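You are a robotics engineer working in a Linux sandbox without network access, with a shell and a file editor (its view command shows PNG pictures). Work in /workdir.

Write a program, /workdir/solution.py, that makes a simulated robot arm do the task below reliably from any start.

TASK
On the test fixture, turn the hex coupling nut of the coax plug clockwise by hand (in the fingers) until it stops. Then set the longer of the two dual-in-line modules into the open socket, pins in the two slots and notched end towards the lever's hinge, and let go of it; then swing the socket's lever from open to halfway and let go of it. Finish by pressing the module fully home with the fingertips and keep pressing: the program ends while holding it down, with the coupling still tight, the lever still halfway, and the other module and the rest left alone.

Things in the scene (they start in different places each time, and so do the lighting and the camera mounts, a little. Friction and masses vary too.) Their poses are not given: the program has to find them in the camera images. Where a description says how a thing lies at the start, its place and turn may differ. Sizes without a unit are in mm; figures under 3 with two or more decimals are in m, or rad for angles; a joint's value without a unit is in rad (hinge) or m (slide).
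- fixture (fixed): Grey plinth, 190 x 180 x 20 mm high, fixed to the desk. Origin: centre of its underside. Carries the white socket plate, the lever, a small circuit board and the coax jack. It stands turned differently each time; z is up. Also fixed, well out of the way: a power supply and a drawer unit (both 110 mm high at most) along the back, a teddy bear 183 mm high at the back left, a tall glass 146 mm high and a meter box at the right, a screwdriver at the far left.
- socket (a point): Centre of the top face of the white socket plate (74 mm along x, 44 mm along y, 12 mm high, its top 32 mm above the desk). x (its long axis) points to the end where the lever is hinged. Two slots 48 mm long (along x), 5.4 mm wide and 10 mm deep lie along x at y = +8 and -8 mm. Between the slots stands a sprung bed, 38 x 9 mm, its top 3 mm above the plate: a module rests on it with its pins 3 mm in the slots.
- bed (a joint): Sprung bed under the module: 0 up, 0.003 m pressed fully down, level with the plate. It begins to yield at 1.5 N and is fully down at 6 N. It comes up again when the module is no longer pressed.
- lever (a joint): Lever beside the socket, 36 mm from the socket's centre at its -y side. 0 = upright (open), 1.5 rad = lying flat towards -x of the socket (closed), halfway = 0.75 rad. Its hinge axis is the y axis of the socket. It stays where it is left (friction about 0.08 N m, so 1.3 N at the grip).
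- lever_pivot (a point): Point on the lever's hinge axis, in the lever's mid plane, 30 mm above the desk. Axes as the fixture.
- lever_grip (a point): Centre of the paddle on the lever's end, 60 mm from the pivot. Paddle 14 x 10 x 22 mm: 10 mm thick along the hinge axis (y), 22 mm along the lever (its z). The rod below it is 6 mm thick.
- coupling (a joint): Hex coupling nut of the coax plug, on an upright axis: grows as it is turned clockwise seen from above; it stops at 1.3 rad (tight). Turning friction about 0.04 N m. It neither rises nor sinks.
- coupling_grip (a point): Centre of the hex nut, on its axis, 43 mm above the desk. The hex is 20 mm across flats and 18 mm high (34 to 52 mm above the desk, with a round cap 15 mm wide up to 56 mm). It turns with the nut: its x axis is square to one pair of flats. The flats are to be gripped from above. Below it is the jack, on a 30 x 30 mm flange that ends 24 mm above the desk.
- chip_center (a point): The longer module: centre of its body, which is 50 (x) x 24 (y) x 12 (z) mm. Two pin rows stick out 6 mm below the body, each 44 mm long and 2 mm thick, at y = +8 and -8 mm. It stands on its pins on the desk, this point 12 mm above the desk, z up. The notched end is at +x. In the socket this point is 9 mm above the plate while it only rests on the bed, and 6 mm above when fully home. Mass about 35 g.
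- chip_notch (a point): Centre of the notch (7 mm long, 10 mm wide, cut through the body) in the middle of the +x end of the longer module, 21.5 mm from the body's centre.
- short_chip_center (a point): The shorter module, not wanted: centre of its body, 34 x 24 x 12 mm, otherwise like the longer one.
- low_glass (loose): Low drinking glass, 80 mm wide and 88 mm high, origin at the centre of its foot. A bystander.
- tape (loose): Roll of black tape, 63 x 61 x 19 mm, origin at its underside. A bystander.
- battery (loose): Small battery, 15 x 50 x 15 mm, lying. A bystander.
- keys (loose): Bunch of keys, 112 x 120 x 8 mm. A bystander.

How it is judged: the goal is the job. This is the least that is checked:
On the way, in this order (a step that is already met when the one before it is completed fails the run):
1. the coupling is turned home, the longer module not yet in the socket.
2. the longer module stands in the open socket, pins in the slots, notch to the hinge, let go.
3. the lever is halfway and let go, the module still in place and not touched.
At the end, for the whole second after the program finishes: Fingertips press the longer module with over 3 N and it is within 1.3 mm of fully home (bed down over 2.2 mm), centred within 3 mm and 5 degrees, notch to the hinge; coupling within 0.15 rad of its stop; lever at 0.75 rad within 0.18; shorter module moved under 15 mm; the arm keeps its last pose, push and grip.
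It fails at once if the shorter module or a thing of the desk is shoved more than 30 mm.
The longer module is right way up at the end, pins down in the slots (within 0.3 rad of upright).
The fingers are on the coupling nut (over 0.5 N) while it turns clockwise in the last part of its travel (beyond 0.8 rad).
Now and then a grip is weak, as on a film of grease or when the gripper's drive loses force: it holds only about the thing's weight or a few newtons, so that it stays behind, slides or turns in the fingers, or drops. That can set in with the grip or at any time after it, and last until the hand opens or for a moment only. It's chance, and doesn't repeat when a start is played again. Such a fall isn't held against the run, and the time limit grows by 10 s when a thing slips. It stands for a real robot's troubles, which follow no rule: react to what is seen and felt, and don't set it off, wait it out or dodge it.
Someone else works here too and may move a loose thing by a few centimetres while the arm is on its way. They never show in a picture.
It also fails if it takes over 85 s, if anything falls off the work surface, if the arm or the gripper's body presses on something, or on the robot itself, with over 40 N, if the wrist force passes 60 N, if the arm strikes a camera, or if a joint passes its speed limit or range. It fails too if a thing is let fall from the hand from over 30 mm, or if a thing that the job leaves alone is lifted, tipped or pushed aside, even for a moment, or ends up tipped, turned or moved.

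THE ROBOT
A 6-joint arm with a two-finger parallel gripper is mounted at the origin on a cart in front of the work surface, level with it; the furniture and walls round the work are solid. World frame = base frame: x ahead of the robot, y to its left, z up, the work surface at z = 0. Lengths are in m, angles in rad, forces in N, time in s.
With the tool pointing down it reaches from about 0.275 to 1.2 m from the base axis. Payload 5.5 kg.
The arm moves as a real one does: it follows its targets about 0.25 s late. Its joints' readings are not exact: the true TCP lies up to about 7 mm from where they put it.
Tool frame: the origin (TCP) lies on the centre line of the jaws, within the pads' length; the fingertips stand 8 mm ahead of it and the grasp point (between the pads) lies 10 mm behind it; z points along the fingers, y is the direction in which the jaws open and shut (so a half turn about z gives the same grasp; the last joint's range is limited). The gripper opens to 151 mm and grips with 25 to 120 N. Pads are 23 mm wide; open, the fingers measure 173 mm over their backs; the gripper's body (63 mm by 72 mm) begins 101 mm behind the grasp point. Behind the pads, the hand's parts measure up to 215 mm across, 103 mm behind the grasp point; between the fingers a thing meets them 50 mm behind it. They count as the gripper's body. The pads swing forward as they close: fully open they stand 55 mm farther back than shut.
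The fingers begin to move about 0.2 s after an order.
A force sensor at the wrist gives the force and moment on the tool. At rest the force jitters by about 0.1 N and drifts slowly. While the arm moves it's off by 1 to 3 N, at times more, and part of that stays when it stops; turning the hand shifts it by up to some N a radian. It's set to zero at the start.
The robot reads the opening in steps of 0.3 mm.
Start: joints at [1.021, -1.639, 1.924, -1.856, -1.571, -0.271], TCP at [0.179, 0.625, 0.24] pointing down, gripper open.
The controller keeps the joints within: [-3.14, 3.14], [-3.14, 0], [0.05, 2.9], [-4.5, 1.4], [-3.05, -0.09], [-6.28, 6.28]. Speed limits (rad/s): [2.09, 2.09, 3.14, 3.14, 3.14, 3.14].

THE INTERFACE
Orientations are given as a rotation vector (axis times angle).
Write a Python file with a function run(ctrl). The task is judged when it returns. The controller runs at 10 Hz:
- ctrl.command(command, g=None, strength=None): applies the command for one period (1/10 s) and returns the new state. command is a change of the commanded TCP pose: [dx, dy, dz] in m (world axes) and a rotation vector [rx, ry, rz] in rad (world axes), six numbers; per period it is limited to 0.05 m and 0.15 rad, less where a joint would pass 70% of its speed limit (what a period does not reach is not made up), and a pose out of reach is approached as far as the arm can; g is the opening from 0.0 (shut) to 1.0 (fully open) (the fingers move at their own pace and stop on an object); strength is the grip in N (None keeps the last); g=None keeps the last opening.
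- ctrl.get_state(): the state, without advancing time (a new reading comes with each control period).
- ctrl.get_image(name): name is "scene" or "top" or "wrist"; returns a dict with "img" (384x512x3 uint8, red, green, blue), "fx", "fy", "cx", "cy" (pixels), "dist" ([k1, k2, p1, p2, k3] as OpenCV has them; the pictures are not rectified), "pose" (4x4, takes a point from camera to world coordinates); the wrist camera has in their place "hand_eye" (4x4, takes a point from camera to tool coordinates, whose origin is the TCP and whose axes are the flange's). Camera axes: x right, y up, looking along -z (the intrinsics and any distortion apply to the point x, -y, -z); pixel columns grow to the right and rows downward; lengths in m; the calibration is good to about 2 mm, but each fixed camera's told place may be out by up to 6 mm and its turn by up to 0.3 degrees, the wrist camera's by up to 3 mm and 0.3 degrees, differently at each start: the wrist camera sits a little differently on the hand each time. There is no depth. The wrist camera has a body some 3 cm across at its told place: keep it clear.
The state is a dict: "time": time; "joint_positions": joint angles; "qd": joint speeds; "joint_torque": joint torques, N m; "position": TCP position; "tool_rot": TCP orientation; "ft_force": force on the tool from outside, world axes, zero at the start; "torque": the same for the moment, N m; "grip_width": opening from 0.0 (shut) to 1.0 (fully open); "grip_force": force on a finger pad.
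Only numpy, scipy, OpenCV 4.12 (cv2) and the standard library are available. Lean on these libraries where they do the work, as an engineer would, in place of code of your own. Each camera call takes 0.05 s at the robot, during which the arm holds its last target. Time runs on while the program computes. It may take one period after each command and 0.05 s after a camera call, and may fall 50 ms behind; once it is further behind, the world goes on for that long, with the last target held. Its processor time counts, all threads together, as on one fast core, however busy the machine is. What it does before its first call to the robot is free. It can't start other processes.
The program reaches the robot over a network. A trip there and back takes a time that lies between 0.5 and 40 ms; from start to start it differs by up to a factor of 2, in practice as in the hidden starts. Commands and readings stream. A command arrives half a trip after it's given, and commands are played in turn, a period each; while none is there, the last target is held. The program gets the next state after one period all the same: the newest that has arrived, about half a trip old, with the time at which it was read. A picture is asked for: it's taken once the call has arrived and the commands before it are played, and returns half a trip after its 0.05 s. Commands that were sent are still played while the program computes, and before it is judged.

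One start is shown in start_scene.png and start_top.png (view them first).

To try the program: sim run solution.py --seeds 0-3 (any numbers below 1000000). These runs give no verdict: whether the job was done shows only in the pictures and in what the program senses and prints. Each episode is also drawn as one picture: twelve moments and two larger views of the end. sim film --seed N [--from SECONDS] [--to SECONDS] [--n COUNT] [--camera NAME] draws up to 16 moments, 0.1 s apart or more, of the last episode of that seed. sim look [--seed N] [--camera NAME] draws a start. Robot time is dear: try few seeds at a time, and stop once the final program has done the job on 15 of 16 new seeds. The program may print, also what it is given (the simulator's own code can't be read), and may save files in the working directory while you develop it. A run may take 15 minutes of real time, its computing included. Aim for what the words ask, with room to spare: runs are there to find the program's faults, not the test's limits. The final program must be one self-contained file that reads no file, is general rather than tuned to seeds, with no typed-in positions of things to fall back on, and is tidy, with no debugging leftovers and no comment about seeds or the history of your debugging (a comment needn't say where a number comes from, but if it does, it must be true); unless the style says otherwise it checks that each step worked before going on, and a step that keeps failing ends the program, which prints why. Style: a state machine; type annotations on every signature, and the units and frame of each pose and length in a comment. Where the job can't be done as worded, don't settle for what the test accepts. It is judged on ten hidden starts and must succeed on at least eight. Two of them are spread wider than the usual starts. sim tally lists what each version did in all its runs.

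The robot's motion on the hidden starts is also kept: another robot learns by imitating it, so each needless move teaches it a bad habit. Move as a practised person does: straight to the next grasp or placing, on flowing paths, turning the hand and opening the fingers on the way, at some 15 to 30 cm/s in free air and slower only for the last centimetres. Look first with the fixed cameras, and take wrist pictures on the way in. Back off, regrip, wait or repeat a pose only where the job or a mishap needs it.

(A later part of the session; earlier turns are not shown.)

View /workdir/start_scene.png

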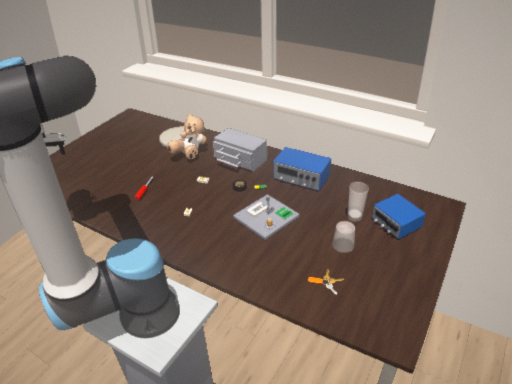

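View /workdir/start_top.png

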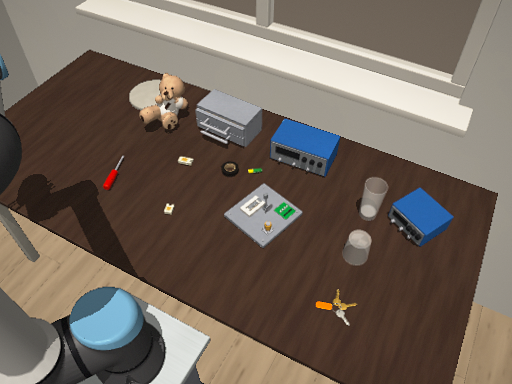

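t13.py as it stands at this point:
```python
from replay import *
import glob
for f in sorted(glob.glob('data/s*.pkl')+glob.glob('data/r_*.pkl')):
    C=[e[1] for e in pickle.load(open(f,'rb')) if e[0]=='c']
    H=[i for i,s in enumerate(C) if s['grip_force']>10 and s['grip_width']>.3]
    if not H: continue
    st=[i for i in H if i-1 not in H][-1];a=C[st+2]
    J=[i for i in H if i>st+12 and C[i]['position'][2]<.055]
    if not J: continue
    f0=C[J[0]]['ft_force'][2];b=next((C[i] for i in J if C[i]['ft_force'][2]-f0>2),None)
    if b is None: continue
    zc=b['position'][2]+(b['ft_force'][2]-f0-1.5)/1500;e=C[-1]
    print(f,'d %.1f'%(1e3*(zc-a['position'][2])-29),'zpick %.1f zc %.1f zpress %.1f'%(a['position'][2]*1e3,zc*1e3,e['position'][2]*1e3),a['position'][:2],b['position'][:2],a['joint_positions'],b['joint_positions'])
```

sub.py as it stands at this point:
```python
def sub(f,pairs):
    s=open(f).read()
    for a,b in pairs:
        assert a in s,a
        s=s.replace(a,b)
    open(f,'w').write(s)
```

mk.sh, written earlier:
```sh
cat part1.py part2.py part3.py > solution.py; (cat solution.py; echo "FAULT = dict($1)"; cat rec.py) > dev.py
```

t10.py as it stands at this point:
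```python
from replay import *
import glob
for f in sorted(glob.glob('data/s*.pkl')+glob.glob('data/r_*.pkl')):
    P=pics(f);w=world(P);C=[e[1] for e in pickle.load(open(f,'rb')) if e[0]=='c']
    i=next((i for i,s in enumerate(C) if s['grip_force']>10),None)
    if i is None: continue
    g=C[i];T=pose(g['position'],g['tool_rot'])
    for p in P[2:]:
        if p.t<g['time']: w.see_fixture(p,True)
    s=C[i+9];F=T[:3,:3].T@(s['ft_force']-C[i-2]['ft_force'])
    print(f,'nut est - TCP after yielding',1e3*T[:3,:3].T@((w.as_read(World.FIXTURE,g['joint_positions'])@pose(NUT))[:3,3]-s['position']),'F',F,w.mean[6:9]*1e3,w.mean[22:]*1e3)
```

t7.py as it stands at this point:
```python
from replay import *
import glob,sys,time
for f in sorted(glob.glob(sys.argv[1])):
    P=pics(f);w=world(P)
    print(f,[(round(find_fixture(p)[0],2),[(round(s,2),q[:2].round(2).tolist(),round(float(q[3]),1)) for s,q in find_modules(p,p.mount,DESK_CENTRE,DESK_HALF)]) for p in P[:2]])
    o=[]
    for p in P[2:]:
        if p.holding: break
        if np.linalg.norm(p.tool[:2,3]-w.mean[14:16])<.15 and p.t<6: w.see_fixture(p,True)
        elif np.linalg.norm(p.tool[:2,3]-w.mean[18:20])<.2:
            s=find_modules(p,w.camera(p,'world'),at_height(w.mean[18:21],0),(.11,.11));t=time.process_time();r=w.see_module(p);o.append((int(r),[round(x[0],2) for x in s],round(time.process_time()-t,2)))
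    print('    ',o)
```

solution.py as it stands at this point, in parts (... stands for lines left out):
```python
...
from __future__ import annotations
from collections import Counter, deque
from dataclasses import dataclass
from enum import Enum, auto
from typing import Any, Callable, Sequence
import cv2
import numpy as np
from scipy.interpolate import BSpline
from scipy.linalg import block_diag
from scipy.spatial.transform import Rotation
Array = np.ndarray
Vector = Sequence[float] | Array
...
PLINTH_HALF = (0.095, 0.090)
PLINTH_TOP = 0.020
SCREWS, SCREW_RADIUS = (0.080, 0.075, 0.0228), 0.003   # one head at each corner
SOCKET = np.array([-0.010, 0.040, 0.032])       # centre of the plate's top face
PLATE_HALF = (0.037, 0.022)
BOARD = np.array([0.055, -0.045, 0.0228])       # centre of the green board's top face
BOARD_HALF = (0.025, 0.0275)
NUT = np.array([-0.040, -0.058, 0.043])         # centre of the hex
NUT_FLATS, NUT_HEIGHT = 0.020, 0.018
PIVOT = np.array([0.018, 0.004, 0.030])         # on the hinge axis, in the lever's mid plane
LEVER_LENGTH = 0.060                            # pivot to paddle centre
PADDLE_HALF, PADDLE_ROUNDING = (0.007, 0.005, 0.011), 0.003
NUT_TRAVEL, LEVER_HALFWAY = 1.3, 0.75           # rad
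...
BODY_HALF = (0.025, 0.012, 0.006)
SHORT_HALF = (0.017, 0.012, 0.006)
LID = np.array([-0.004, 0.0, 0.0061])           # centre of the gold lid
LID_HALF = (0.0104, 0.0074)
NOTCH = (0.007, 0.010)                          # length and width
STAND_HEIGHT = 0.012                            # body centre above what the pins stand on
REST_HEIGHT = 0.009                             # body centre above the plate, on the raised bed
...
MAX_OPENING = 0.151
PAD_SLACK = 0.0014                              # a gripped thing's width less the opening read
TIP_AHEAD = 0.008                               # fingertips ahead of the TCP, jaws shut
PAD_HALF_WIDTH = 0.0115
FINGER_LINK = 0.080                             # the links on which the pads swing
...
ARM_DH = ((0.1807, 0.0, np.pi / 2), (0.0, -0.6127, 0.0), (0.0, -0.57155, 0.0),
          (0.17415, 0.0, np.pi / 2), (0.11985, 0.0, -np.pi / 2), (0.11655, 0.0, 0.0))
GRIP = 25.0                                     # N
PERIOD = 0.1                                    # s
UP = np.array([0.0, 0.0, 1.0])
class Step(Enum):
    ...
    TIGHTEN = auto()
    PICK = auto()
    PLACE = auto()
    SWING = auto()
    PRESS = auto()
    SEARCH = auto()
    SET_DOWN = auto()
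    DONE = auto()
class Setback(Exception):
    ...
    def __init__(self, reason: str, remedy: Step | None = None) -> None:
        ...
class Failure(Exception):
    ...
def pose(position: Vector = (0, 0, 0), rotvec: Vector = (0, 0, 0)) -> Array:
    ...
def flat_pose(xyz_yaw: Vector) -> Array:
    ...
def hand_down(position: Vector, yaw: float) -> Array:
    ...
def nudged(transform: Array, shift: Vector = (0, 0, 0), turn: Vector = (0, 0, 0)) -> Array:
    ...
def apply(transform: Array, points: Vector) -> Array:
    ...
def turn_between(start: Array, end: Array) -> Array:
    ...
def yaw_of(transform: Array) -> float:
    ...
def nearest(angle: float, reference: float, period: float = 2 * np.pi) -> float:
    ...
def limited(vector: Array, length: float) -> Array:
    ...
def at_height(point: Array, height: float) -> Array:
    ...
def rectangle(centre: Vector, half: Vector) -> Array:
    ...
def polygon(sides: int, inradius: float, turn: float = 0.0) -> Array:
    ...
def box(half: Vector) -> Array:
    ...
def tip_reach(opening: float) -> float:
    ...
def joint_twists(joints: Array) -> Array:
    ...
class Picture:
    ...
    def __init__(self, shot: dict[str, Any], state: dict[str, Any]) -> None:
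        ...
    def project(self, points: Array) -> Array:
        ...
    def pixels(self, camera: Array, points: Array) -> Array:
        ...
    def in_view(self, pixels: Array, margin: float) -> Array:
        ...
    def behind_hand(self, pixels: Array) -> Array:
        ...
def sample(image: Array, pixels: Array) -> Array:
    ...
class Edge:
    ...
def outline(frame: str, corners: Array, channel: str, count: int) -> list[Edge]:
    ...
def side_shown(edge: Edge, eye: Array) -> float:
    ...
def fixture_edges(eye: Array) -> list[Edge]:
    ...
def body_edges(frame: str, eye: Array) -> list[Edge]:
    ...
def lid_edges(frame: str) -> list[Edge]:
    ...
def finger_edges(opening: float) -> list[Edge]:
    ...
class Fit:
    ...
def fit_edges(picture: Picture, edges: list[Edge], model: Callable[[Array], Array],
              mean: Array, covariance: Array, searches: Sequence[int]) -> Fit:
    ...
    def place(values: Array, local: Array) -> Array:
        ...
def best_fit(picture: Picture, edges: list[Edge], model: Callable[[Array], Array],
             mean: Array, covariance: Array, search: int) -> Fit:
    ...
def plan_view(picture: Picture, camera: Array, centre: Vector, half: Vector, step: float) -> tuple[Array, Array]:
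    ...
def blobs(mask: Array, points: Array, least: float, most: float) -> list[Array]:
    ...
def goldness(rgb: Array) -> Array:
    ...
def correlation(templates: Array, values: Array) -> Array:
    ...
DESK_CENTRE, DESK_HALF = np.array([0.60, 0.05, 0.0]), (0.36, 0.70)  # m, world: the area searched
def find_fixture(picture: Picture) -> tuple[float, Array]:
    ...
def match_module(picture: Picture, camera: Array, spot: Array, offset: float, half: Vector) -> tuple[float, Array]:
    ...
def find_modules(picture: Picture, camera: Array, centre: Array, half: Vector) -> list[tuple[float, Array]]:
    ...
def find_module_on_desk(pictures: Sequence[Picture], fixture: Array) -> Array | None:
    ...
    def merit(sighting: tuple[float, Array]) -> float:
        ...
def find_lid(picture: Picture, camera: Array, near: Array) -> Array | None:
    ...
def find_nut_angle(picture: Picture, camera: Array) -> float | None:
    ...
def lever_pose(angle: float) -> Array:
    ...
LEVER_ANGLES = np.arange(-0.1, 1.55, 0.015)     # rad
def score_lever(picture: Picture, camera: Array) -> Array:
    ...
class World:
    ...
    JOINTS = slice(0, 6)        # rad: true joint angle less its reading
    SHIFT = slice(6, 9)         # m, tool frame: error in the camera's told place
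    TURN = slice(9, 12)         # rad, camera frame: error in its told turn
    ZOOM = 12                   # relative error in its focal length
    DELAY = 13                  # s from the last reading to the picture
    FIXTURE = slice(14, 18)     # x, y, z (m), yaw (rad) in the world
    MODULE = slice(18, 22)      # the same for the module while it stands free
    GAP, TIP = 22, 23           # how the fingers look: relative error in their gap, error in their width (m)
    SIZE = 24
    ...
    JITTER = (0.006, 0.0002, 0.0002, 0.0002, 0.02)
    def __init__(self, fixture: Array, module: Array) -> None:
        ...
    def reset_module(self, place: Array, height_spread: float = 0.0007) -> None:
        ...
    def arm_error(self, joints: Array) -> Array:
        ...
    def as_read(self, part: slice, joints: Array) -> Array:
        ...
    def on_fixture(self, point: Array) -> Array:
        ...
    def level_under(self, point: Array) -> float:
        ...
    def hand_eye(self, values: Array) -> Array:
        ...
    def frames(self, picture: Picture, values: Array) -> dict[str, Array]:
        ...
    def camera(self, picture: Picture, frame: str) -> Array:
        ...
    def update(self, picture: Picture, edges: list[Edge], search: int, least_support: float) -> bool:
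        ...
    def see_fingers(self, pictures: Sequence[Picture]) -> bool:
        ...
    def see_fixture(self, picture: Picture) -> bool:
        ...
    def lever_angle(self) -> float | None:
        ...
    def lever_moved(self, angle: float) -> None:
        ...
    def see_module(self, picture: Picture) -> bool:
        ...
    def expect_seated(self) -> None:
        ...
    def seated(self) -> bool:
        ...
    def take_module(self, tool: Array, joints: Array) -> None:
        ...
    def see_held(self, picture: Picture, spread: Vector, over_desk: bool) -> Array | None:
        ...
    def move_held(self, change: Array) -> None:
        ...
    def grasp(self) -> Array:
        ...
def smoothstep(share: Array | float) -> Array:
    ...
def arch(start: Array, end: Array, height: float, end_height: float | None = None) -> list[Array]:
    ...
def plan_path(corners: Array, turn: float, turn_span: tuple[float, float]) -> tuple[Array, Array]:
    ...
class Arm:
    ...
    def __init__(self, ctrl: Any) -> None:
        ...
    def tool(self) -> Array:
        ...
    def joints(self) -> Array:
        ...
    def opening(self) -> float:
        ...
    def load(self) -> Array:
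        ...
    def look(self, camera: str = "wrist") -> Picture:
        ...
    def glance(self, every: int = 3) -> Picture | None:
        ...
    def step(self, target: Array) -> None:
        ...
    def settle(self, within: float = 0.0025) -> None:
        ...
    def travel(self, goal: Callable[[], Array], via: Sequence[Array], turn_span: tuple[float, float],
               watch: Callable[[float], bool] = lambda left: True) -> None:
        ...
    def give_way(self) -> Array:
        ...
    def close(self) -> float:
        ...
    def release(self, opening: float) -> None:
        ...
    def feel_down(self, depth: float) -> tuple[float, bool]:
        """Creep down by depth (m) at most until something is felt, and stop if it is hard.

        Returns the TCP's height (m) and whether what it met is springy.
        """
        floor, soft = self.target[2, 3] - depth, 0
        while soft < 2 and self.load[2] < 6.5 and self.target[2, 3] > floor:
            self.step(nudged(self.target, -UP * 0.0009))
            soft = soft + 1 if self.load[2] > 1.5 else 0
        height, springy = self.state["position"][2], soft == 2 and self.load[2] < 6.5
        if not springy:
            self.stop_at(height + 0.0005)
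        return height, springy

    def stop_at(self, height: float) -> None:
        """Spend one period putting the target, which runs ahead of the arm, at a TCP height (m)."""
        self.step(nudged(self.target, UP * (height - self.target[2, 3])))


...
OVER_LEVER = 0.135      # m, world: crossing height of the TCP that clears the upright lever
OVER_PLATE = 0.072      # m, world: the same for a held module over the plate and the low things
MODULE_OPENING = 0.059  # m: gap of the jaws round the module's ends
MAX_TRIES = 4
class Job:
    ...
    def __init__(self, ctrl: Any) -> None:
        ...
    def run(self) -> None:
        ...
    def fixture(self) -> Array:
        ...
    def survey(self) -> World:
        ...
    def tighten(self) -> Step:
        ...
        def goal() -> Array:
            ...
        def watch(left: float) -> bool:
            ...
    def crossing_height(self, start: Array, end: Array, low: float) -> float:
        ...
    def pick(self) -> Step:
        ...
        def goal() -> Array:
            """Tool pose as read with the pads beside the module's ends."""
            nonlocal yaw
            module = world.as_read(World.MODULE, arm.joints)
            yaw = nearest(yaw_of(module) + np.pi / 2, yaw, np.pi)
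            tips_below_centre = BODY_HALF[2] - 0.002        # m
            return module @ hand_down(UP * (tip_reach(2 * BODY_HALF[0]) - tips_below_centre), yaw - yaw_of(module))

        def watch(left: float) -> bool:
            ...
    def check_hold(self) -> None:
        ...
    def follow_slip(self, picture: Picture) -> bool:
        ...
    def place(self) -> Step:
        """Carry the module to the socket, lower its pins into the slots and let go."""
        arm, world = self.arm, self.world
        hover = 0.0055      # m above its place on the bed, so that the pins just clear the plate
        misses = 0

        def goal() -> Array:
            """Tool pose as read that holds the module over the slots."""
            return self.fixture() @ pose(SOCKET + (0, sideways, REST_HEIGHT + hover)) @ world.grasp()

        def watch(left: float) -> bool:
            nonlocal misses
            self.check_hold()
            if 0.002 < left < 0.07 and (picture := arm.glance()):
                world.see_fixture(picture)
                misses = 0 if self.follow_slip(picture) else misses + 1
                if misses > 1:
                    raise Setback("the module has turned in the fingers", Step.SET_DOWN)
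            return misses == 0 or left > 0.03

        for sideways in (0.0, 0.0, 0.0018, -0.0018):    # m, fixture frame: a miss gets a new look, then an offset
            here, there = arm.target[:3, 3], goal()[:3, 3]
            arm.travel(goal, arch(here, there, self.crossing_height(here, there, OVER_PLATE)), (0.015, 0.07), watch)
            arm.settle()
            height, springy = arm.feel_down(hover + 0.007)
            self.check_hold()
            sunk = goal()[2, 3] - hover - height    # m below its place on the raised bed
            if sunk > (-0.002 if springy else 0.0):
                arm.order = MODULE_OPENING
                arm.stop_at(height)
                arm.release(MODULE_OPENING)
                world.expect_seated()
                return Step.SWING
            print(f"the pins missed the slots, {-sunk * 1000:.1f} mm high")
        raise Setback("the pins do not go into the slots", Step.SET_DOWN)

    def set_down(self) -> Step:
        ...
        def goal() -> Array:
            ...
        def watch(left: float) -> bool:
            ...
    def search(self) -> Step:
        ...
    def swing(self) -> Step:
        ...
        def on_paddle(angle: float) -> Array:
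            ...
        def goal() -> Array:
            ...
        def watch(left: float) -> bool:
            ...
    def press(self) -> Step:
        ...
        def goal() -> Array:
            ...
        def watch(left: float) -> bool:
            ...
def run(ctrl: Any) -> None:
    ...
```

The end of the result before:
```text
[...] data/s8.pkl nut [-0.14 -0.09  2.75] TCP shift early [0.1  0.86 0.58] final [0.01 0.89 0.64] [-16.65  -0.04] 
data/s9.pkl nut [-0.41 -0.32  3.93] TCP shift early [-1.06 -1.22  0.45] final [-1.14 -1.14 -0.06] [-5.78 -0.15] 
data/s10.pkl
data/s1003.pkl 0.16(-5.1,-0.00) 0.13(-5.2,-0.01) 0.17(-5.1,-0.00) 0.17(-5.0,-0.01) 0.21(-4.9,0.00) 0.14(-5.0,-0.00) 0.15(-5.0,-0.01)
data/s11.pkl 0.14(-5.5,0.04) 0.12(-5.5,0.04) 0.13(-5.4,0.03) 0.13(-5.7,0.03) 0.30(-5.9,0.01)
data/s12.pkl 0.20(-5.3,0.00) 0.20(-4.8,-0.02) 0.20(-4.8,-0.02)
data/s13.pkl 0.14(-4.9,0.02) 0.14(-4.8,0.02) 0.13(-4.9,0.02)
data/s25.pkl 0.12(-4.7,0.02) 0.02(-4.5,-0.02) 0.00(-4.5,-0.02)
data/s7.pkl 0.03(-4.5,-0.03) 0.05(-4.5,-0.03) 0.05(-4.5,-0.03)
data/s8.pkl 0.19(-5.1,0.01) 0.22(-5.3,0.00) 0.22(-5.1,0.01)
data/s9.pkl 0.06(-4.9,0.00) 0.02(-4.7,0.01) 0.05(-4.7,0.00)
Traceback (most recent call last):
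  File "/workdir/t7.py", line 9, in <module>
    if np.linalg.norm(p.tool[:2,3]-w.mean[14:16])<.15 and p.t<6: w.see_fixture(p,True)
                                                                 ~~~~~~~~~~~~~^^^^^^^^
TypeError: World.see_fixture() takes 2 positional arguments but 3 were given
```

```bash
cd /workdir; sed -i 's/see_fixture(p,True)/see_fixture(p)/' t7.py; python3 t7.py 'data/s*.pkl' | grep -v data | cut -c1-170; sim run solution.py --seeds 2000-2007 | grep -v drawn
```

```text
     []
     [(0, [0.78], 0.02), (1, [0.92], 0.02), (1, [0.92, 0.84], 0.03), (1, [0.88, 0.82], 0.03)]
     [(1, [0.95, 0.83], 0.03), (1, [0.95, 0.84], 0.03), (1, [0.97, 0.84], 0.02), (1, [0.96, 0.83], 0.02)]
     [(1, [0.91], 0.02), (1, [0.92, 0.86], 0.02), (1, [0.87, 0.79], 0.03), (1, [0.88, 0.76], 0.03)]
     [(1, [0.93, 0.9], 0.02), (1, [0.95, 0.86], 0.02), (1, [0.93, 0.82], 0.02), (1, [0.92, 0.79], 0.02), (1, [0.92, 0.78], 0.02)]
     [(1, [0.93, 0.91], 0.03), (1, [0.94, 0.89, 0.66], 0.03), (1, [0.85, 0.72], 0.03), (1, [0.82, 0.76], 0.03), (1, [0.82, 0.79], 0.02)]
     [(1, [0.92, 0.81], 0.04), (1, [0.96, 0.85], 0.03), (1, [0.95, 0.83], 0.03), (1, [0.94, 0.81], 0.02)]
     [(1, [0.76], 0.02), (0, [0.92], 0.02), (1, [0.86], 0.02), (1, [0.87, 0.82], 0.03), (1, [0.9, 0.79], 0.03)]
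     [(0, [], 0.0), (1, [0.93, 0.74], 0.02), (1, [0.96, 0.83], 0.02), (1, [0.96, 0.81], 0.02), (1, [0.96, 0.8], 0.02)]
seed 2000: ran (26.99 s, 0.17 s of it while the program computed)
  peaks (forces smoothed over 0.04 s; joint_speed as a share of its limit): {'wrist_N': 22.37, 'joint_speed': 0.53}; upsets: ['chip was moved 18 mm at 9.1 s']
  printed:
      0.0 s  TIGHTEN
      7.5 s  PICK
     11.8 s  PLACE
     16.8 s  SWING
     21.8 s  PRESS
    holding the module home with 12 N; lever at 0.76 rad
seed 2001: ran (26.95 s, 0.18 s of it while the program computed)
  peaks (forces smoothed over 0.04 s; joint_speed as a share of its limit): {'wrist_N': 16.58, 'joint_speed': 0.42}
  printed:
      0.0 s  TIGHTEN
      7.8 s  PICK
     11.8 s  PLACE
     16.5 s  SWING
     21.3 s  PRESS
    holding the module home with 12 N; lever at 0.74 rad
seed 2002: ran (26.37 s, 0.24 s of it while the program computed)
  peaks (forces smoothed over 0.04 s; joint_speed as a share of its limit): {'wrist_N': 14.82, 'joint_speed': 0.42}
  printed:
      0.0 s  TIGHTEN
      7.7 s  PICK
     11.7 s  PLACE
     15.7 s  SWING
     20.6 s  PRESS
    holding the module home with 10 N; lever at 0.76 rad
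seed 2003: ran (26.45 s, 0.16 s of it while the program computed)
  peaks (forces smoothed over 0.04 s; joint_speed as a share of its limit): {'wrist_N': 14.87, 'joint_speed': 0.42}
  printed:
      0.0 s  TIGHTEN
      7.9 s  PICK
     11.6 s  PLACE
     15.8 s  SWING
     20.8 s  PRESS
    holding the module home with 11 N; lever at 0.74 rad
seed 2004: ran (27.47 s, 0.12 s of it while the program computed)
  peaks (forces smoothed over 0.04 s; joint_speed as a share of its limit): {'wrist_N': 16.67, 'joint_speed': 0.54}; upsets: ['chip was moved 35 mm at 1.9 s']
  printed:
      0.0 s  TIGHTEN
      8.1 s  PICK
     12.6 s  PLACE
     17.2 s  SWING
     22.1 s  PRESS
    holding the module home with 11 N; lever at 0.72 rad
seed 2005: ran (25.7 s, 0.12 s of it while the program computed)
  peaks (forces smoothed over 0.04 s; joint_speed as a share of its limit): {'wrist_N': 18.01, 'joint_speed': 0.46}; upsets: ['chip was moved 27 mm at 9.2 s']
  printed:
      0.0 s  TIGHTEN
      7.6 s  PICK
     11.4 s  PLACE
     15.1 s  SWING
     20.1 s  PRESS
    holding the module home with 12 N; lever at 0.74 rad
seed 2006: stopped at 15.93 s: the force at the wrist passed 60 N (15.93 s, 0.15 s of it while the program computed)
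  peaks (forces smoothed over 0.04 s; joint_speed as a share of its limit): {'wrist_N': 60.62, 'joint_speed': 0.56}; upsets: ['chip was moved 24 mm at 2.3 s']
  printed:
      0.0 s  TIGHTEN
      7.2 s  PICK
     11.0 s  PLACE
seed 2007: ran (25.7 s, 0.15 s of it while the program computed)
  peaks (forces smoothed over 0.04 s; joint_speed as a share of its limit): {'wrist_N': 14.44, 'joint_speed': 0.44}; upsets: ['chip was moved 34 mm at 2.4 s']
  printed:
      0.0 s  TIGHTEN
      7.7 s  PICK
     11.4 s  PLACE
     15.7 s  SWING
     20.6 s  PRESS
    holding the module home with 12 N; lever at 0.76 rad
8 run
```

```bash
cd /workdir; sim film --seed 2006 --from 13.6 --to 15.9 --n 8 --camera wrist; cp pics/part_*_2006.png v2.png; sim run dev.py --seeds 2006; ls -t data | head -2
```

View /workdir/v2.png

```text
picture: /workdir/pics/part_1_2006.png
seed 2006: ran (27.17 s, 0.13 s of it while the program computed)
  peaks (forces smoothed over 0.04 s; joint_speed as a share of its limit): {'wrist_N': 33.54, 'joint_speed': 0.56}; upsets: ['chip was moved 24 mm at 2.3 s']
  printed:
      0.0 s  TIGHTEN
        close (20.1, array([-3.6,  2.4,  9.9]))
        tighten (array([-0.0793,  1.5926,  0.8737]), array([ 0.0092,  0.5113, -0.0165,  0.0001, -0.1013]), 0.10999999999999999, 1.3)
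      7.1 s  PICK
        close (50.3, array([-2. , -0.4,  7.5]))
        see_held [ 0.1 -0.   0.   0.   0.1 -0. ]
        pick (array([ 0.5679,  0.2251,  0.0121, -2.8676]), array([-0.1,  0.1,  0.4]))
     10.9 s  PLACE
        see_held [ -0.1   0.    0.6 -25.9  -0.    0. ]
        see_held [ -0.    0.    0.5 -14.3  -0.    0.4]
        see_held [ -0.    0.    0.5 -14.3  -0.    0.4]
        feel_down (40.6, True, 3.6)
     15.9 s  SWING
        seated (True, array([-0.3,  0.2,  0.3]), -0.002)
        seated (True, array([-0.3,  0.3,  0.6]), -0.003)
        seated (True, array([-0.3,  0.3,  0.7]), -0.002)
        close (9.8, array([-2. ,  1.2,  7.3]))
     20.8 s  PRESS
        feel_down (57.9, True, 3.5)
    holding the module home with 10 N; lever at 0.76 rad
        press (array([0.4087, 0.9989, 0.1951]), array([ 0.3, -0.1, 21.8]))
    hold [10.8, 11.0, 11.4, 11.6, 11.7, 11.6, 11.7, 11.8, 11.7, 11.7, 11.8]
    data/r_176724.pkl
seed 2006 drawn, picture: /workdir/pics/film_36_2006.png
1 run
r_176724.pkl
s1003.pkl
```

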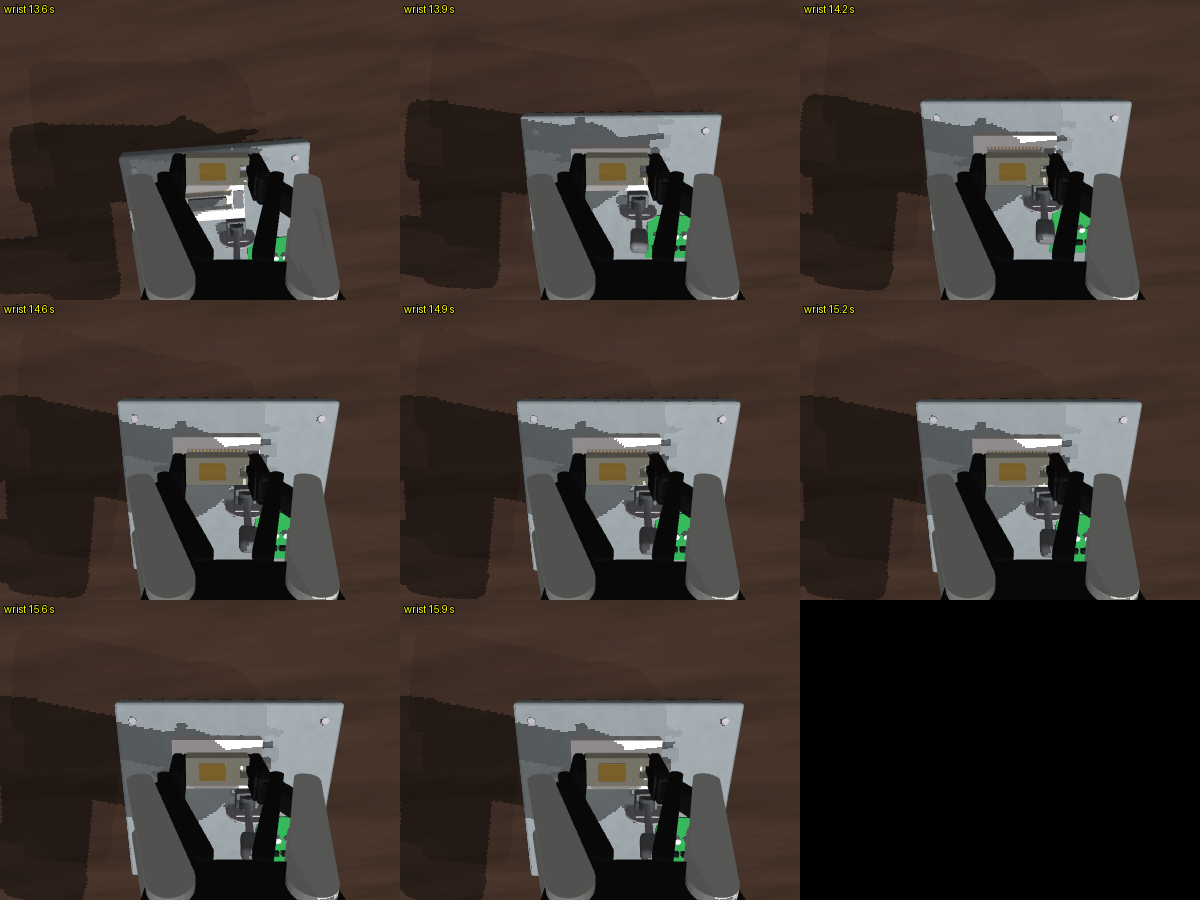

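```bash
cd /workdir; mv data/r_176724.pkl data/s2006.pkl; python3 - <<'E'
import pickle,numpy as np
np.set_printoptions(precision=1,suppress=True)
for f,a,b in (('s2006',14.6,16.3),('s2006',10.4,11.1),('r_193877',19.9,20.8),('r_201899',19.2,20.1)):
  print(f)
  for e in pickle.load(open(f'data/{f}.pkl','rb')):
    if e[0]=='c' and a<e[1]['time']<b: s=e[1];print(round(s['time'],2),s['position']*1e3,s['ft_force'],round(s['grip_width']*151,1),round(s['grip_force']),round(e[2][0][2]*1e3,1),round(e[2][1],2))
E
python3 t13.py | grep 2006
```

```text
s2006
14.62 [506.3  23.8  48.7] [ 0.1 -0.2 -0. ] 48.9 26 -0.9 0.0
14.72 [506.3  23.7  48.1] [0.3 0.1 0.1] 48.9 26 -0.9 0.0
14.82 [506.3  23.7  47.4] [ 0.3 -0.  -0.3] 48.9 26 -0.9 0.0
14.92 [506.3  23.7  46.6] [ 0.2  0.2 -0.6] 48.9 26 -0.9 0.0
15.02 [506.3  23.7  45.8] [ 0.  -0.  -0.6] 48.9 26 -0.9 0.0
15.12 [506.2  23.7  44.9] [ 0.3 -0.  -0.6] 48.9 26 -0.9 0.0
15.22 [506.3  23.7  44. ] [ 0.8 -0.3 -0.7] 48.9 26 -0.9 0.0
15.32 [506.3  23.7  43.1] [ 0.2  0.  -0.7] 48.9 26 -0.9 0.0
15.42 [506.3  23.7  42.3] [-0.1  0.1  1.2] 48.9 26 -0.9 0.0
15.52 [506.3  23.7  41.4] [-0.6 -0.3  2.7] 48.9 26 -0.9 0.0
15.62 [506.4  23.7  40.6] [-1.   0.   3.6] 48.9 26 -0.9 0.0
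15.72 [506.7  23.6  40.2] [-15.8   3.6  31.7] 48.9 48 2.3 0.38
15.82 [506.6  23.6  40.3] [-11.4   2.3  21.7] 48.9 42 0.3 0.38
15.92 [506.3  23.7  40.2] [ 0.2 -0.4 -0.1] 57.6 0 0.2 0.38
16.02 [506.1  23.7  40.6] [ 0.1 -0.1 -0.3] 57.6 0 6.4 0.38
16.12 [506.   23.8  42.9] [ 0.5 -0.5 -1.2] 57.6 0 13.3 0.38
16.22 [505.9  23.8  48.9] [ 0.9  0.2 -1.8] 57.6 0 20.1 0.38
s2006
10.47 [569.  224.9  14.8] [-0.6 -0.5 -0. ] 57.6 0 0.0 0.38
10.57 [569.  224.9  14. ] [ 0.1 -0.5  0.1] 57.6 0 0.0 0.0
10.67 [569.  224.9  13.6] [ 0.  -0.5  0.4] 57.6 0 0.0 0.0
10.77 [569.3 225.   13.6] [-0.6 -0.3  5.2] 48.9 25 0.0 0.0
10.87 [569.3 225.   13.6] [-2.5 -0.9  7.5] 48.9 25 0.0 0.0
11.03 [569.3 225.   13.7] [ 0.2 -0.6  1.3] 48.9 26 6.3 0.0
r_193877
19.92 [615.6 -33.9  45.1] [-0.3 -0.6 -0.3] 48.9 26 -0.9 0.0
20.02 [615.6 -33.9  44.2] [-0.4 -0.8 -0.3] 48.9 26 -0.9 0.0
20.12 [615.5 -33.9  43.3] [-0.5  0.1  0.9] 48.9 26 -0.9 0.0
20.22 [615.6 -33.9  42.5] [-1.1  0.1  2.7] 48.9 26 -0.9 0.0
20.32 [615.6 -33.9  41.7] [-1.3  0.4  3.7] 48.9 26 -0.9 0.0
20.42 [615.7 -33.9  40.8] [-3.2  0.7 10.6] 48.9 30 0.0 0.37
20.52 [615.8 -34.   40.7] [-13.6   3.7  30.7] 48.9 38 0.1 0.37
20.62 [615.7 -33.9  39.9] [-0.1 -0.4  0.3] 56.4 0 0.3 0.37
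20.72 [615.5 -33.9  39.7] [-0.1 -0.3 -0.2] 56.7 0 6.4 0.37
r_201899
19.3 [ 479.5 -106.3   46.8] [-0.3  0.4  0.3] 48.9 26 -0.9 0.0
19.4 [ 479.5 -106.3   45.9] [-0.   0.4  0.3] 48.9 26 -0.9 0.0
19.5 [ 479.6 -106.3   45. ] [-1.   0.6  2.1] 48.9 26 -0.9 0.0
19.6 [ 479.6 -106.4   44.2] [-1.4  1.1  3.1] 48.9 26 -0.9 0.0
19.7 [ 479.7 -106.4   43.4] [-1.7  1.1  4. ] 48.9 26 2.4 0.37
19.8 [ 479.6 -106.4   43.3] [-1.7  1.   4.1] 48.9 26 0.0 0.37
19.9 [ 479.6 -106.3   43.7] [-0.3  0.3  0.2] 56.4 0 0.0 0.37
20.0 [ 479.5 -106.3   44. ] [-0.4  0.5 -0.2] 56.7 0 6.4 0.37
data/s2006.pkl d -0.5 zpick 13.7 zc 42.3 zpress 56.2 [0.57 0.22] [0.51 0.02] [ 0.09 -1.5   2.24 -2.32 -1.57  1.39] [-0.3  -1.72  2.39 -2.24 -1.57 -1.77]
```

```bash
cd /workdir; python3 - <<'E'
from sub import sub
sub('part3.py',[
('''        while soft < 2 and self.load[2] < 6.5 and self.target[2, 3] > floor:
            self.step(nudged(self.target, -UP * 0.0009))
            soft = soft + 1 if self.load[2] > 1.5 else 0
''','''        for _ in range(40):
            self.stop_at(max(self.target[2, 3] - (0.0 if soft else 0.0008), floor))
            soft = soft + 1 if self.load[2] > 1.5 else 0
            if soft == 2 or self.load[2] > 6.5 or self.state["position"][2] < floor + 0.0004:
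                break
'''),
("self.stop_at(height + 0.0005)","self.stop_at(height + 0.002)"),
("stop_at","head_for"),
('"""Spend one period putting the target, which runs ahead of the arm, at a TCP height (m)."""','"""Spend one period heading straight up or down for a TCP height (m)."""'),
("and stop if it is hard.","and ease off if it is hard."),
("            tips_below_centre = BODY_HALF[2] - 0.002        # m\n","            tips_below_centre = 0.0015      # m: high enough to keep the fingertips off the socket plate\n"),
("arm.feel_down(hover + 0.007)","arm.feel_down(hover + 0.0035)"),
("        hover = 0.0055      #","        hover = 0.005       #"),
])
E
sed -i "s/^_trace(Job, 'tighten'.*//" rec.py; sed -i 's/^            if sunk > /            if sunk > /' part3.py; sh mk.sh; awk 'length>120' solution.py; sed -i 's/^\(            \)if sunk > /\1print("    sunk", round(sunk*1e3,1))\n&/' dev.py; sim run dev.py --seeds 2006 | grep -v "seated .True";  sim run dev.py --seeds 25 | grep -v "seated .True"
```

```text
seed 2006: ran (27.43 s, 0.1 s of it while the program computed)
  peaks (forces smoothed over 0.04 s; joint_speed as a share of its limit): {'wrist_N': 15.51, 'joint_speed': 0.56}; upsets: ['chip was moved 24 mm at 2.2 s']
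  printed:
      0.0 s  TIGHTEN
        close (20.1, array([-4.3,  2.2,  9.9]))
      7.1 s  PICK
        see_module False
        close (50.3, array([-2.1, -0.8,  7.9]))
        see_held [ 0.1  0.   0.  -0.1  0.  -0.5]
        pick (array([ 0.5678,  0.225 ,  0.0121, -2.8651]), array([-0.1,  0.1,  2.9]))
     10.8 s  PLACE
        see_held [ -0.    0.    0.9 -39.3  -0.    0.1]
        see_held [ -0.    0.    0.7 -24.9  -0.   -0.1]
        see_held [ -0.    0.    0.7 -24.6  -0.   -0.1]
        feel_down (43.5, True, 3.3)
        sunk 1.7
     15.9 s  SWING
        close (9.8, array([-2.2,  1.5,  7.5]))
     20.7 s  PRESS
        feel_down (58.4, True, 2.9)
    holding the module home with 12 N; lever at 0.76 rad
        press (array([0.3509, 0.8963, 0.2737]), array([ 0.4, -0.1, 21.9]))
    hold [12.6, 12.8, 12.8, 13.0, 13.0, 13.1, 13.0, 13.1, 13.2, 13.2, 13.1]
    data/r_176724.pkl
seed 2006 drawn, picture: /workdir/pics/film_37_2006.png
1 run
seed 25: ran (29.34 s, 0.17 s of it while the program computed)
  peaks (forces smoothed over 0.04 s; joint_speed as a share of its limit): {'wrist_N': 13.91, 'joint_speed': 0.41}
  printed:
      0.0 s  TIGHTEN
        close (20.1, array([-3. ,  3.4,  8.3]))
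      8.4 s  PICK
        close (50.3, array([-2.7, -0.2,  8.3]))
        see_held [ 0.1 -0.1 -0.   0.1  0.1  0.6]
        pick (array([ 0.5259,  0.2674,  0.0122, -0.436 ]), array([-0.1,  0.3,  2.9]))
     13.1 s  PLACE
        see_held [ 0.   0.  -0.4 57.6 -0.  -0.2]
        see_held [-0.   0.  -0.1 11.2 -0.  -1.4]
        see_held [-0.   0.  -0.1 17.3 -0.  -1.1]
        feel_down (45.4, True, 3.6)
        sunk 0.8
     18.0 s  SWING
        close (9.8, array([-1.2,  2.1,  6.3]))
     22.9 s  PRESS
        feel_down (59.0, True, 2.5)
    holding the module home with 12 N; lever at 0.76 rad
        press (array([0.7676, 1.1912, 0.0921]), array([ 0.4, -0.2, 22. ]))
    hold [12.6, 13.0, 13.1, 13.2, 13.2, 13.2, 13.3, 13.2, 13.3, 13.2, 13.2]
    data/r_201071.pkl
seed 25 drawn, picture: /workdir/pics/film_38_25.png
1 run
```

```bash
cd /workdir; sim run solution.py --seeds 3000-3007 | grep -Ev "drawn|printed|s  (TIGHTEN|PLACE|SWING)$"
```

```text
seed 3000: ran (26.17 s, 0.12 s of it while the program computed)
  peaks (forces smoothed over 0.04 s; joint_speed as a share of its limit): {'wrist_N': 19.31, 'joint_speed': 0.42}; upsets: ['chip was moved 17 mm at 1.8 s']
      7.3 s  PICK
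     20.8 s  PRESS
    holding the module home with 12 N; lever at 0.74 rad
seed 3001: ran (26.12 s, 0.1 s of it while the program computed)
  peaks (forces smoothed over 0.04 s; joint_speed as a share of its limit): {'wrist_N': 18.41, 'joint_speed': 0.42}
      7.3 s  PICK
    the module moved 6.4 mm and 0.08 rad in the fingers
     20.8 s  PRESS
    holding the module home with 15 N; lever at 0.74 rad
seed 3002: ran (26.26 s, 0.12 s of it while the program computed)
  peaks (forces smoothed over 0.04 s; joint_speed as a share of its limit): {'wrist_N': 15.13, 'joint_speed': 0.42}
      7.4 s  PICK
     20.9 s  PRESS
    holding the module home with 12 N; lever at 0.76 rad
seed 3003: ran (26.28 s, 0.14 s of it while the program computed)
  peaks (forces smoothed over 0.04 s; joint_speed as a share of its limit): {'wrist_N': 15.63, 'joint_speed': 0.51}
      7.4 s  PICK
     21.0 s  PRESS
    holding the module home with 15 N; lever at 0.74 rad
seed 3004: ran (31.54 s, 0.18 s of it while the program computed)
  peaks (forces smoothed over 0.04 s; joint_speed as a share of its limit): {'wrist_N': 16.92, 'joint_speed': 0.49}
      7.4 s  PICK
     11.3 s  setback: the module slipped out of the fingers
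     11.3 s  PICK
     14.2 s  setback: the module slipped out of the fingers
     14.2 s  PICK
     26.1 s  PRESS
    holding the module home with 11 N; lever at 0.74 rad
seed 3005: ran (27.14 s, 0.11 s of it while the program computed)
  peaks (forces smoothed over 0.04 s; joint_speed as a share of its limit): {'wrist_N': 14.04, 'joint_speed': 0.42}; upsets: ['chip was moved 35 mm at 9.5 s']
      7.7 s  PICK
     21.8 s  PRESS
    holding the module home with 13 N; lever at 0.76 rad
seed 3006: ran (27.13 s, 0.17 s of it while the program computed)
  peaks (forces smoothed over 0.04 s; joint_speed as a share of its limit): {'wrist_N': 15.92, 'joint_speed': 0.42}; upsets: ['chip was moved 27 mm at 9.9 s']
      7.8 s  PICK
     21.8 s  PRESS
    holding the module home with 15 N; lever at 0.76 rad
seed 3007: ran (25.72 s, 0.17 s of it while the program computed)
  peaks (forces smoothed over 0.04 s; joint_speed as a share of its limit): {'wrist_N': 16.26, 'joint_speed': 0.53}; upsets: ['chip was moved 22 mm at 2.1 s']
      7.2 s  PICK
     20.1 s  PRESS
    holding the module home with 11 N; lever at 0.74 rad
8 run
```

```bash
cd /workdir; sim film --seed 3004 --from 10.4 --to 15 --n 16 --camera wrist; cp pics/part_*_3004.png v2.png; sim run solution.py --seeds 3008-3015 | grep -Ev "drawn|printed|s  (TIGHTEN|PLACE|SWING)$"
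```

View /workdir/v2.png

```text
picture: /workdir/pics/part_2_3004.png
seed 3008: ran (27.47 s, 0.12 s of it while the program computed)
  peaks (forces smoothed over 0.04 s; joint_speed as a share of its limit): {'wrist_N': 18.1, 'joint_speed': 0.42}; upsets: ['chip was moved 26 mm at 9.9 s']
      8.0 s  PICK
     21.6 s  PRESS
    holding the module home with 11 N; lever at 0.76 rad
seed 3009: ran (26.98 s, 0.14 s of it while the program computed)
  peaks (forces smoothed over 0.04 s; joint_speed as a share of its limit): {'wrist_N': 18.23, 'joint_speed': 0.47}; upsets: ['chip was moved 21 mm at 1.7 s']
      7.8 s  PICK
     21.7 s  PRESS
    holding the module home with 13 N; lever at 0.74 rad
seed 3010: ran (26.48 s, 0.14 s of it while the program computed)
  peaks (forces smoothed over 0.04 s; joint_speed as a share of its limit): {'wrist_N': 16.1, 'joint_speed': 0.42}; upsets: ['chip was moved 18 mm at 9.1 s']
      7.6 s  PICK
     21.2 s  PRESS
    holding the module home with 14 N; lever at 0.74 rad
seed 3011: ran (28.45 s, 0.13 s of it while the program computed)
  peaks (forces smoothed over 0.04 s; joint_speed as a share of its limit): {'wrist_N': 15.43, 'joint_speed': 0.42}; upsets: ['chip was moved 27 mm at 9.8 s']
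      7.7 s  PICK
     22.9 s  PRESS
    holding the module home with 12 N; lever at 0.74 rad
seed 3012: ran (29.8 s, 0.18 s of it while the program computed)
  peaks (forces smoothed over 0.04 s; joint_speed as a share of its limit): {'wrist_N': 14.39, 'joint_speed': 0.56}
      7.5 s  PICK
     12.5 s  setback: the module slipped out of the fingers
     12.5 s  PICK
     24.3 s  PRESS
    holding the module home with 11 N; lever at 0.74 rad
seed 3013: ran (27.72 s, 0.12 s of it while the program computed)
  peaks (forces smoothed over 0.04 s; joint_speed as a share of its limit): {'wrist_N': 18.3, 'joint_speed': 0.42}
      8.2 s  PICK
     22.3 s  PRESS
    holding the module home with 12 N; lever at 0.74 rad
seed 3014: ran (31.18 s, 0.12 s of it while the program computed)
  peaks (forces smoothed over 0.04 s; joint_speed as a share of its limit): {'wrist_N': 14.62, 'joint_speed': 0.43}; upsets: ['chip was moved 22 mm at 10.6 s']
      8.4 s  PICK
     13.6 s  setback: the module slipped out of the fingers
     13.6 s  PICK
     25.5 s  PRESS
    holding the module home with 11 N; lever at 0.76 rad
seed 3015: ran (26.47 s, 0.12 s of it while the program computed)
  peaks (forces smoothed over 0.04 s; joint_speed as a share of its limit): {'wrist_N': 14.79, 'joint_speed': 0.42}; upsets: ['chip was moved 17 mm at 2.0 s']
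      7.5 s  PICK
     21.0 s  PRESS
    holding the module home with 12 N; lever at 0.76 rad
8 run
```

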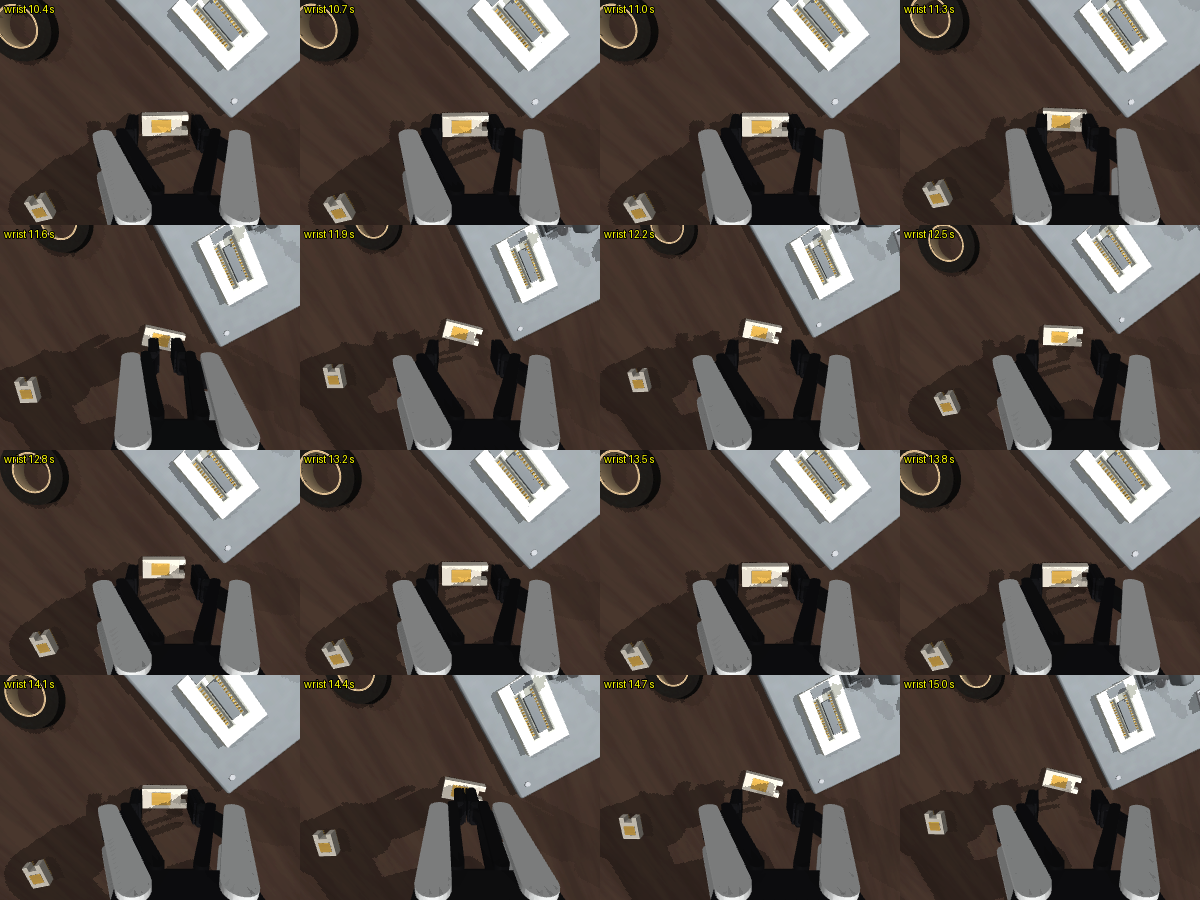

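```bash
cd /workdir; python3 - <<'E'
import cv2,glob,numpy as np
a=[cv2.imread(glob.glob(f'pics/film_*_{s}.png')[0])[675:1010,120:520] for s in range(3000,3016)]
cv2.imwrite('v.png',np.vstack([np.hstack(a[i:i+4]) for i in range(0,16,4)]))
E
for s in 3004 3012; do sim run solution.py --seeds $s | grep -Ev "drawn|printed"; done; sim tally; grep -n -i "seed\|debug" solution.py; python3 - <<'E'
import ast
t=ast.parse(open('/workdir/solution.py').read())
print([n.name for n in ast.walk(t) if isinstance(n,ast.FunctionDef) and (n.returns is None or any(a.annotation is None and a.arg!='self' for a in n.args.args))])
src=open('/workdir/solution.py').read();import re
print([w for w in set(re.findall(r'\b[A-Z][A-Z_]{3,}\b',src))|{n.name for n in ast.walk(t) if isinstance(n,ast.FunctionDef)} if len(re.findall(r'\b'+w+r'\b',src))<2])
E
```

View /workdir/v.png

```text
seed 3004: ran (25.51 s, 0.13 s of it while the program computed)
  peaks (forces smoothed over 0.04 s; joint_speed as a share of its limit): {'wrist_N': 17.12, 'joint_speed': 0.49}
      0.0 s  TIGHTEN
      7.3 s  PICK
     10.8 s  PLACE
     15.4 s  SWING
     20.3 s  PRESS
    holding the module home with 14 N; lever at 0.74 rad
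1 run
seed 3012: ran (27.42 s, 0.19 s of it while the program computed)
  peaks (forces smoothed over 0.04 s; joint_speed as a share of its limit): {'wrist_N': 17.22, 'joint_speed': 0.56}
      0.0 s  TIGHTEN
      7.6 s  PICK
     12.0 s  PLACE
     16.7 s  SWING
     21.6 s  PRESS
    holding the module home with 12 N; lever at 0.74 rad
1 run
versions 1-6: 12 runs
version 7, dev.py: 1 runs, on seeds 9; peak wrist force 20 N, highest fall 30 mm, largest shift of a thing to be left alone 0 mm
version 8, dev.py: 1 runs, on seeds 10; peak wrist force 30 N, highest fall 38 mm, largest shift of a thing to be left alone 0 mm
version 9, dev.py: 1 runs, on seeds 11; peak wrist force 17 N, highest fall 25 mm, largest shift of a thing to be left alone 0 mm
version 10, dev.py: 1 runs, on seeds 12; peak wrist force 15 N, highest fall 31 mm, largest shift of a thing to be left alone 0 mm
version 11, dev.py: 1 runs, on seeds 13; peak wrist force 28 N, highest fall 31 mm, largest shift of a thing to be left alone 0 mm
version 12, solution.py: 8 runs, on seeds 1000-1007; peak wrist force 38 N, highest fall 1 mm, largest shift of a thing to be left alone 0 mm
version 13, dev1.py: 1 runs, on seeds 1003; peak wrist force 38 N, highest fall 0 mm, largest shift of a thing to be left alone 0 mm
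version 14, solution.py: 1 runs, on seeds 1003; peak wrist force 18 N, highest fall 0 mm, largest shift of a thing to be left alone 0 mm
version 15, solution.py: 8 runs, on seeds 2000-2007; peak wrist force 61 N, highest fall 1 mm, largest shift of a thing to be left alone 0 mm
version 16, dev.py: 1 runs, on seeds 2006; peak wrist force 34 N, highest fall 1 mm, largest shift of a thing to be left alone 0 mm
version 17, dev.py: 2 runs, on seeds 25,2006; peak wrist force 16 N, highest fall 0 mm, largest shift of a thing to be left alone 0 mm
version 18, solution.py as it stands: 18 runs, on seeds 3000-3015; peak wrist force 19 N, highest fall 1 mm, largest shift of a thing to be left alone 0 mm
[]
['BORDER_REPLICATE', 'CC_STAT_AREA', 'INTER_LINEAR', 'MORPH_OPEN']
```

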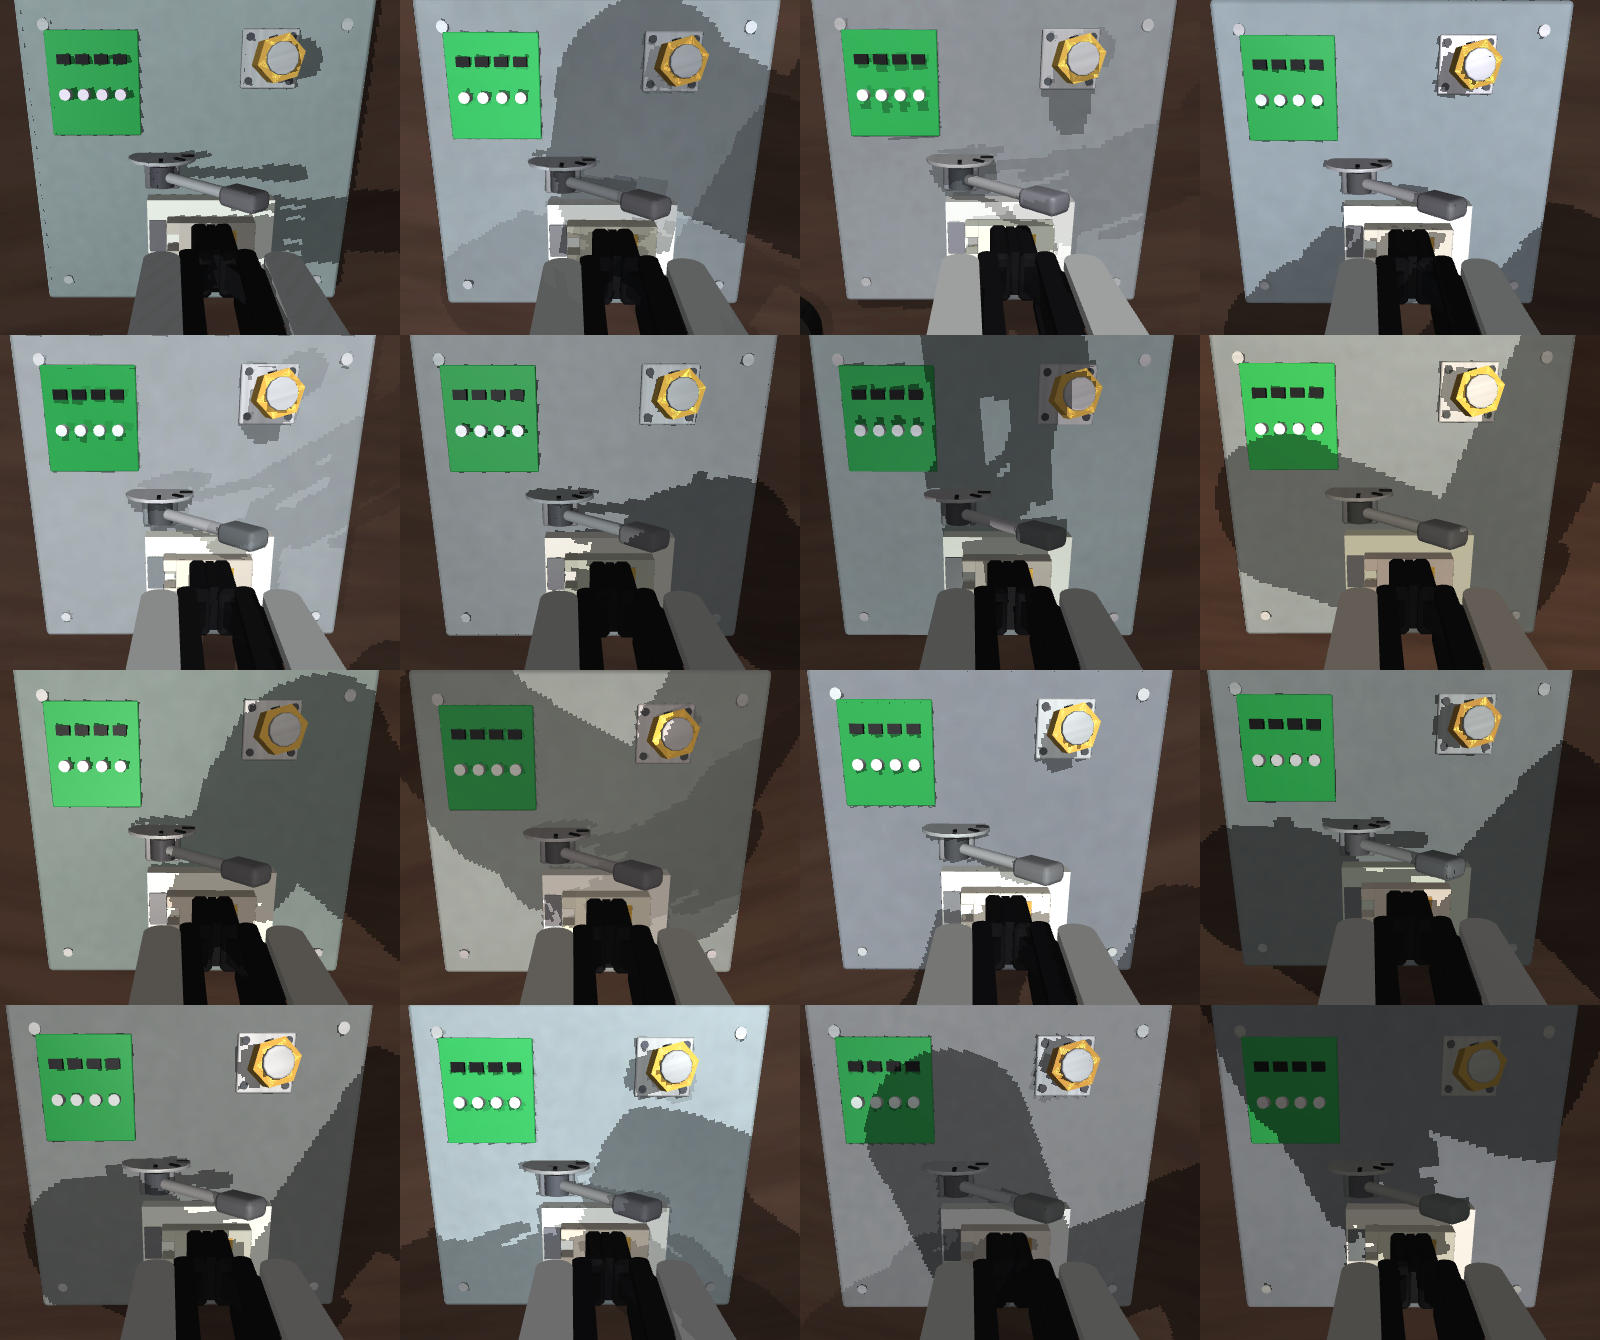

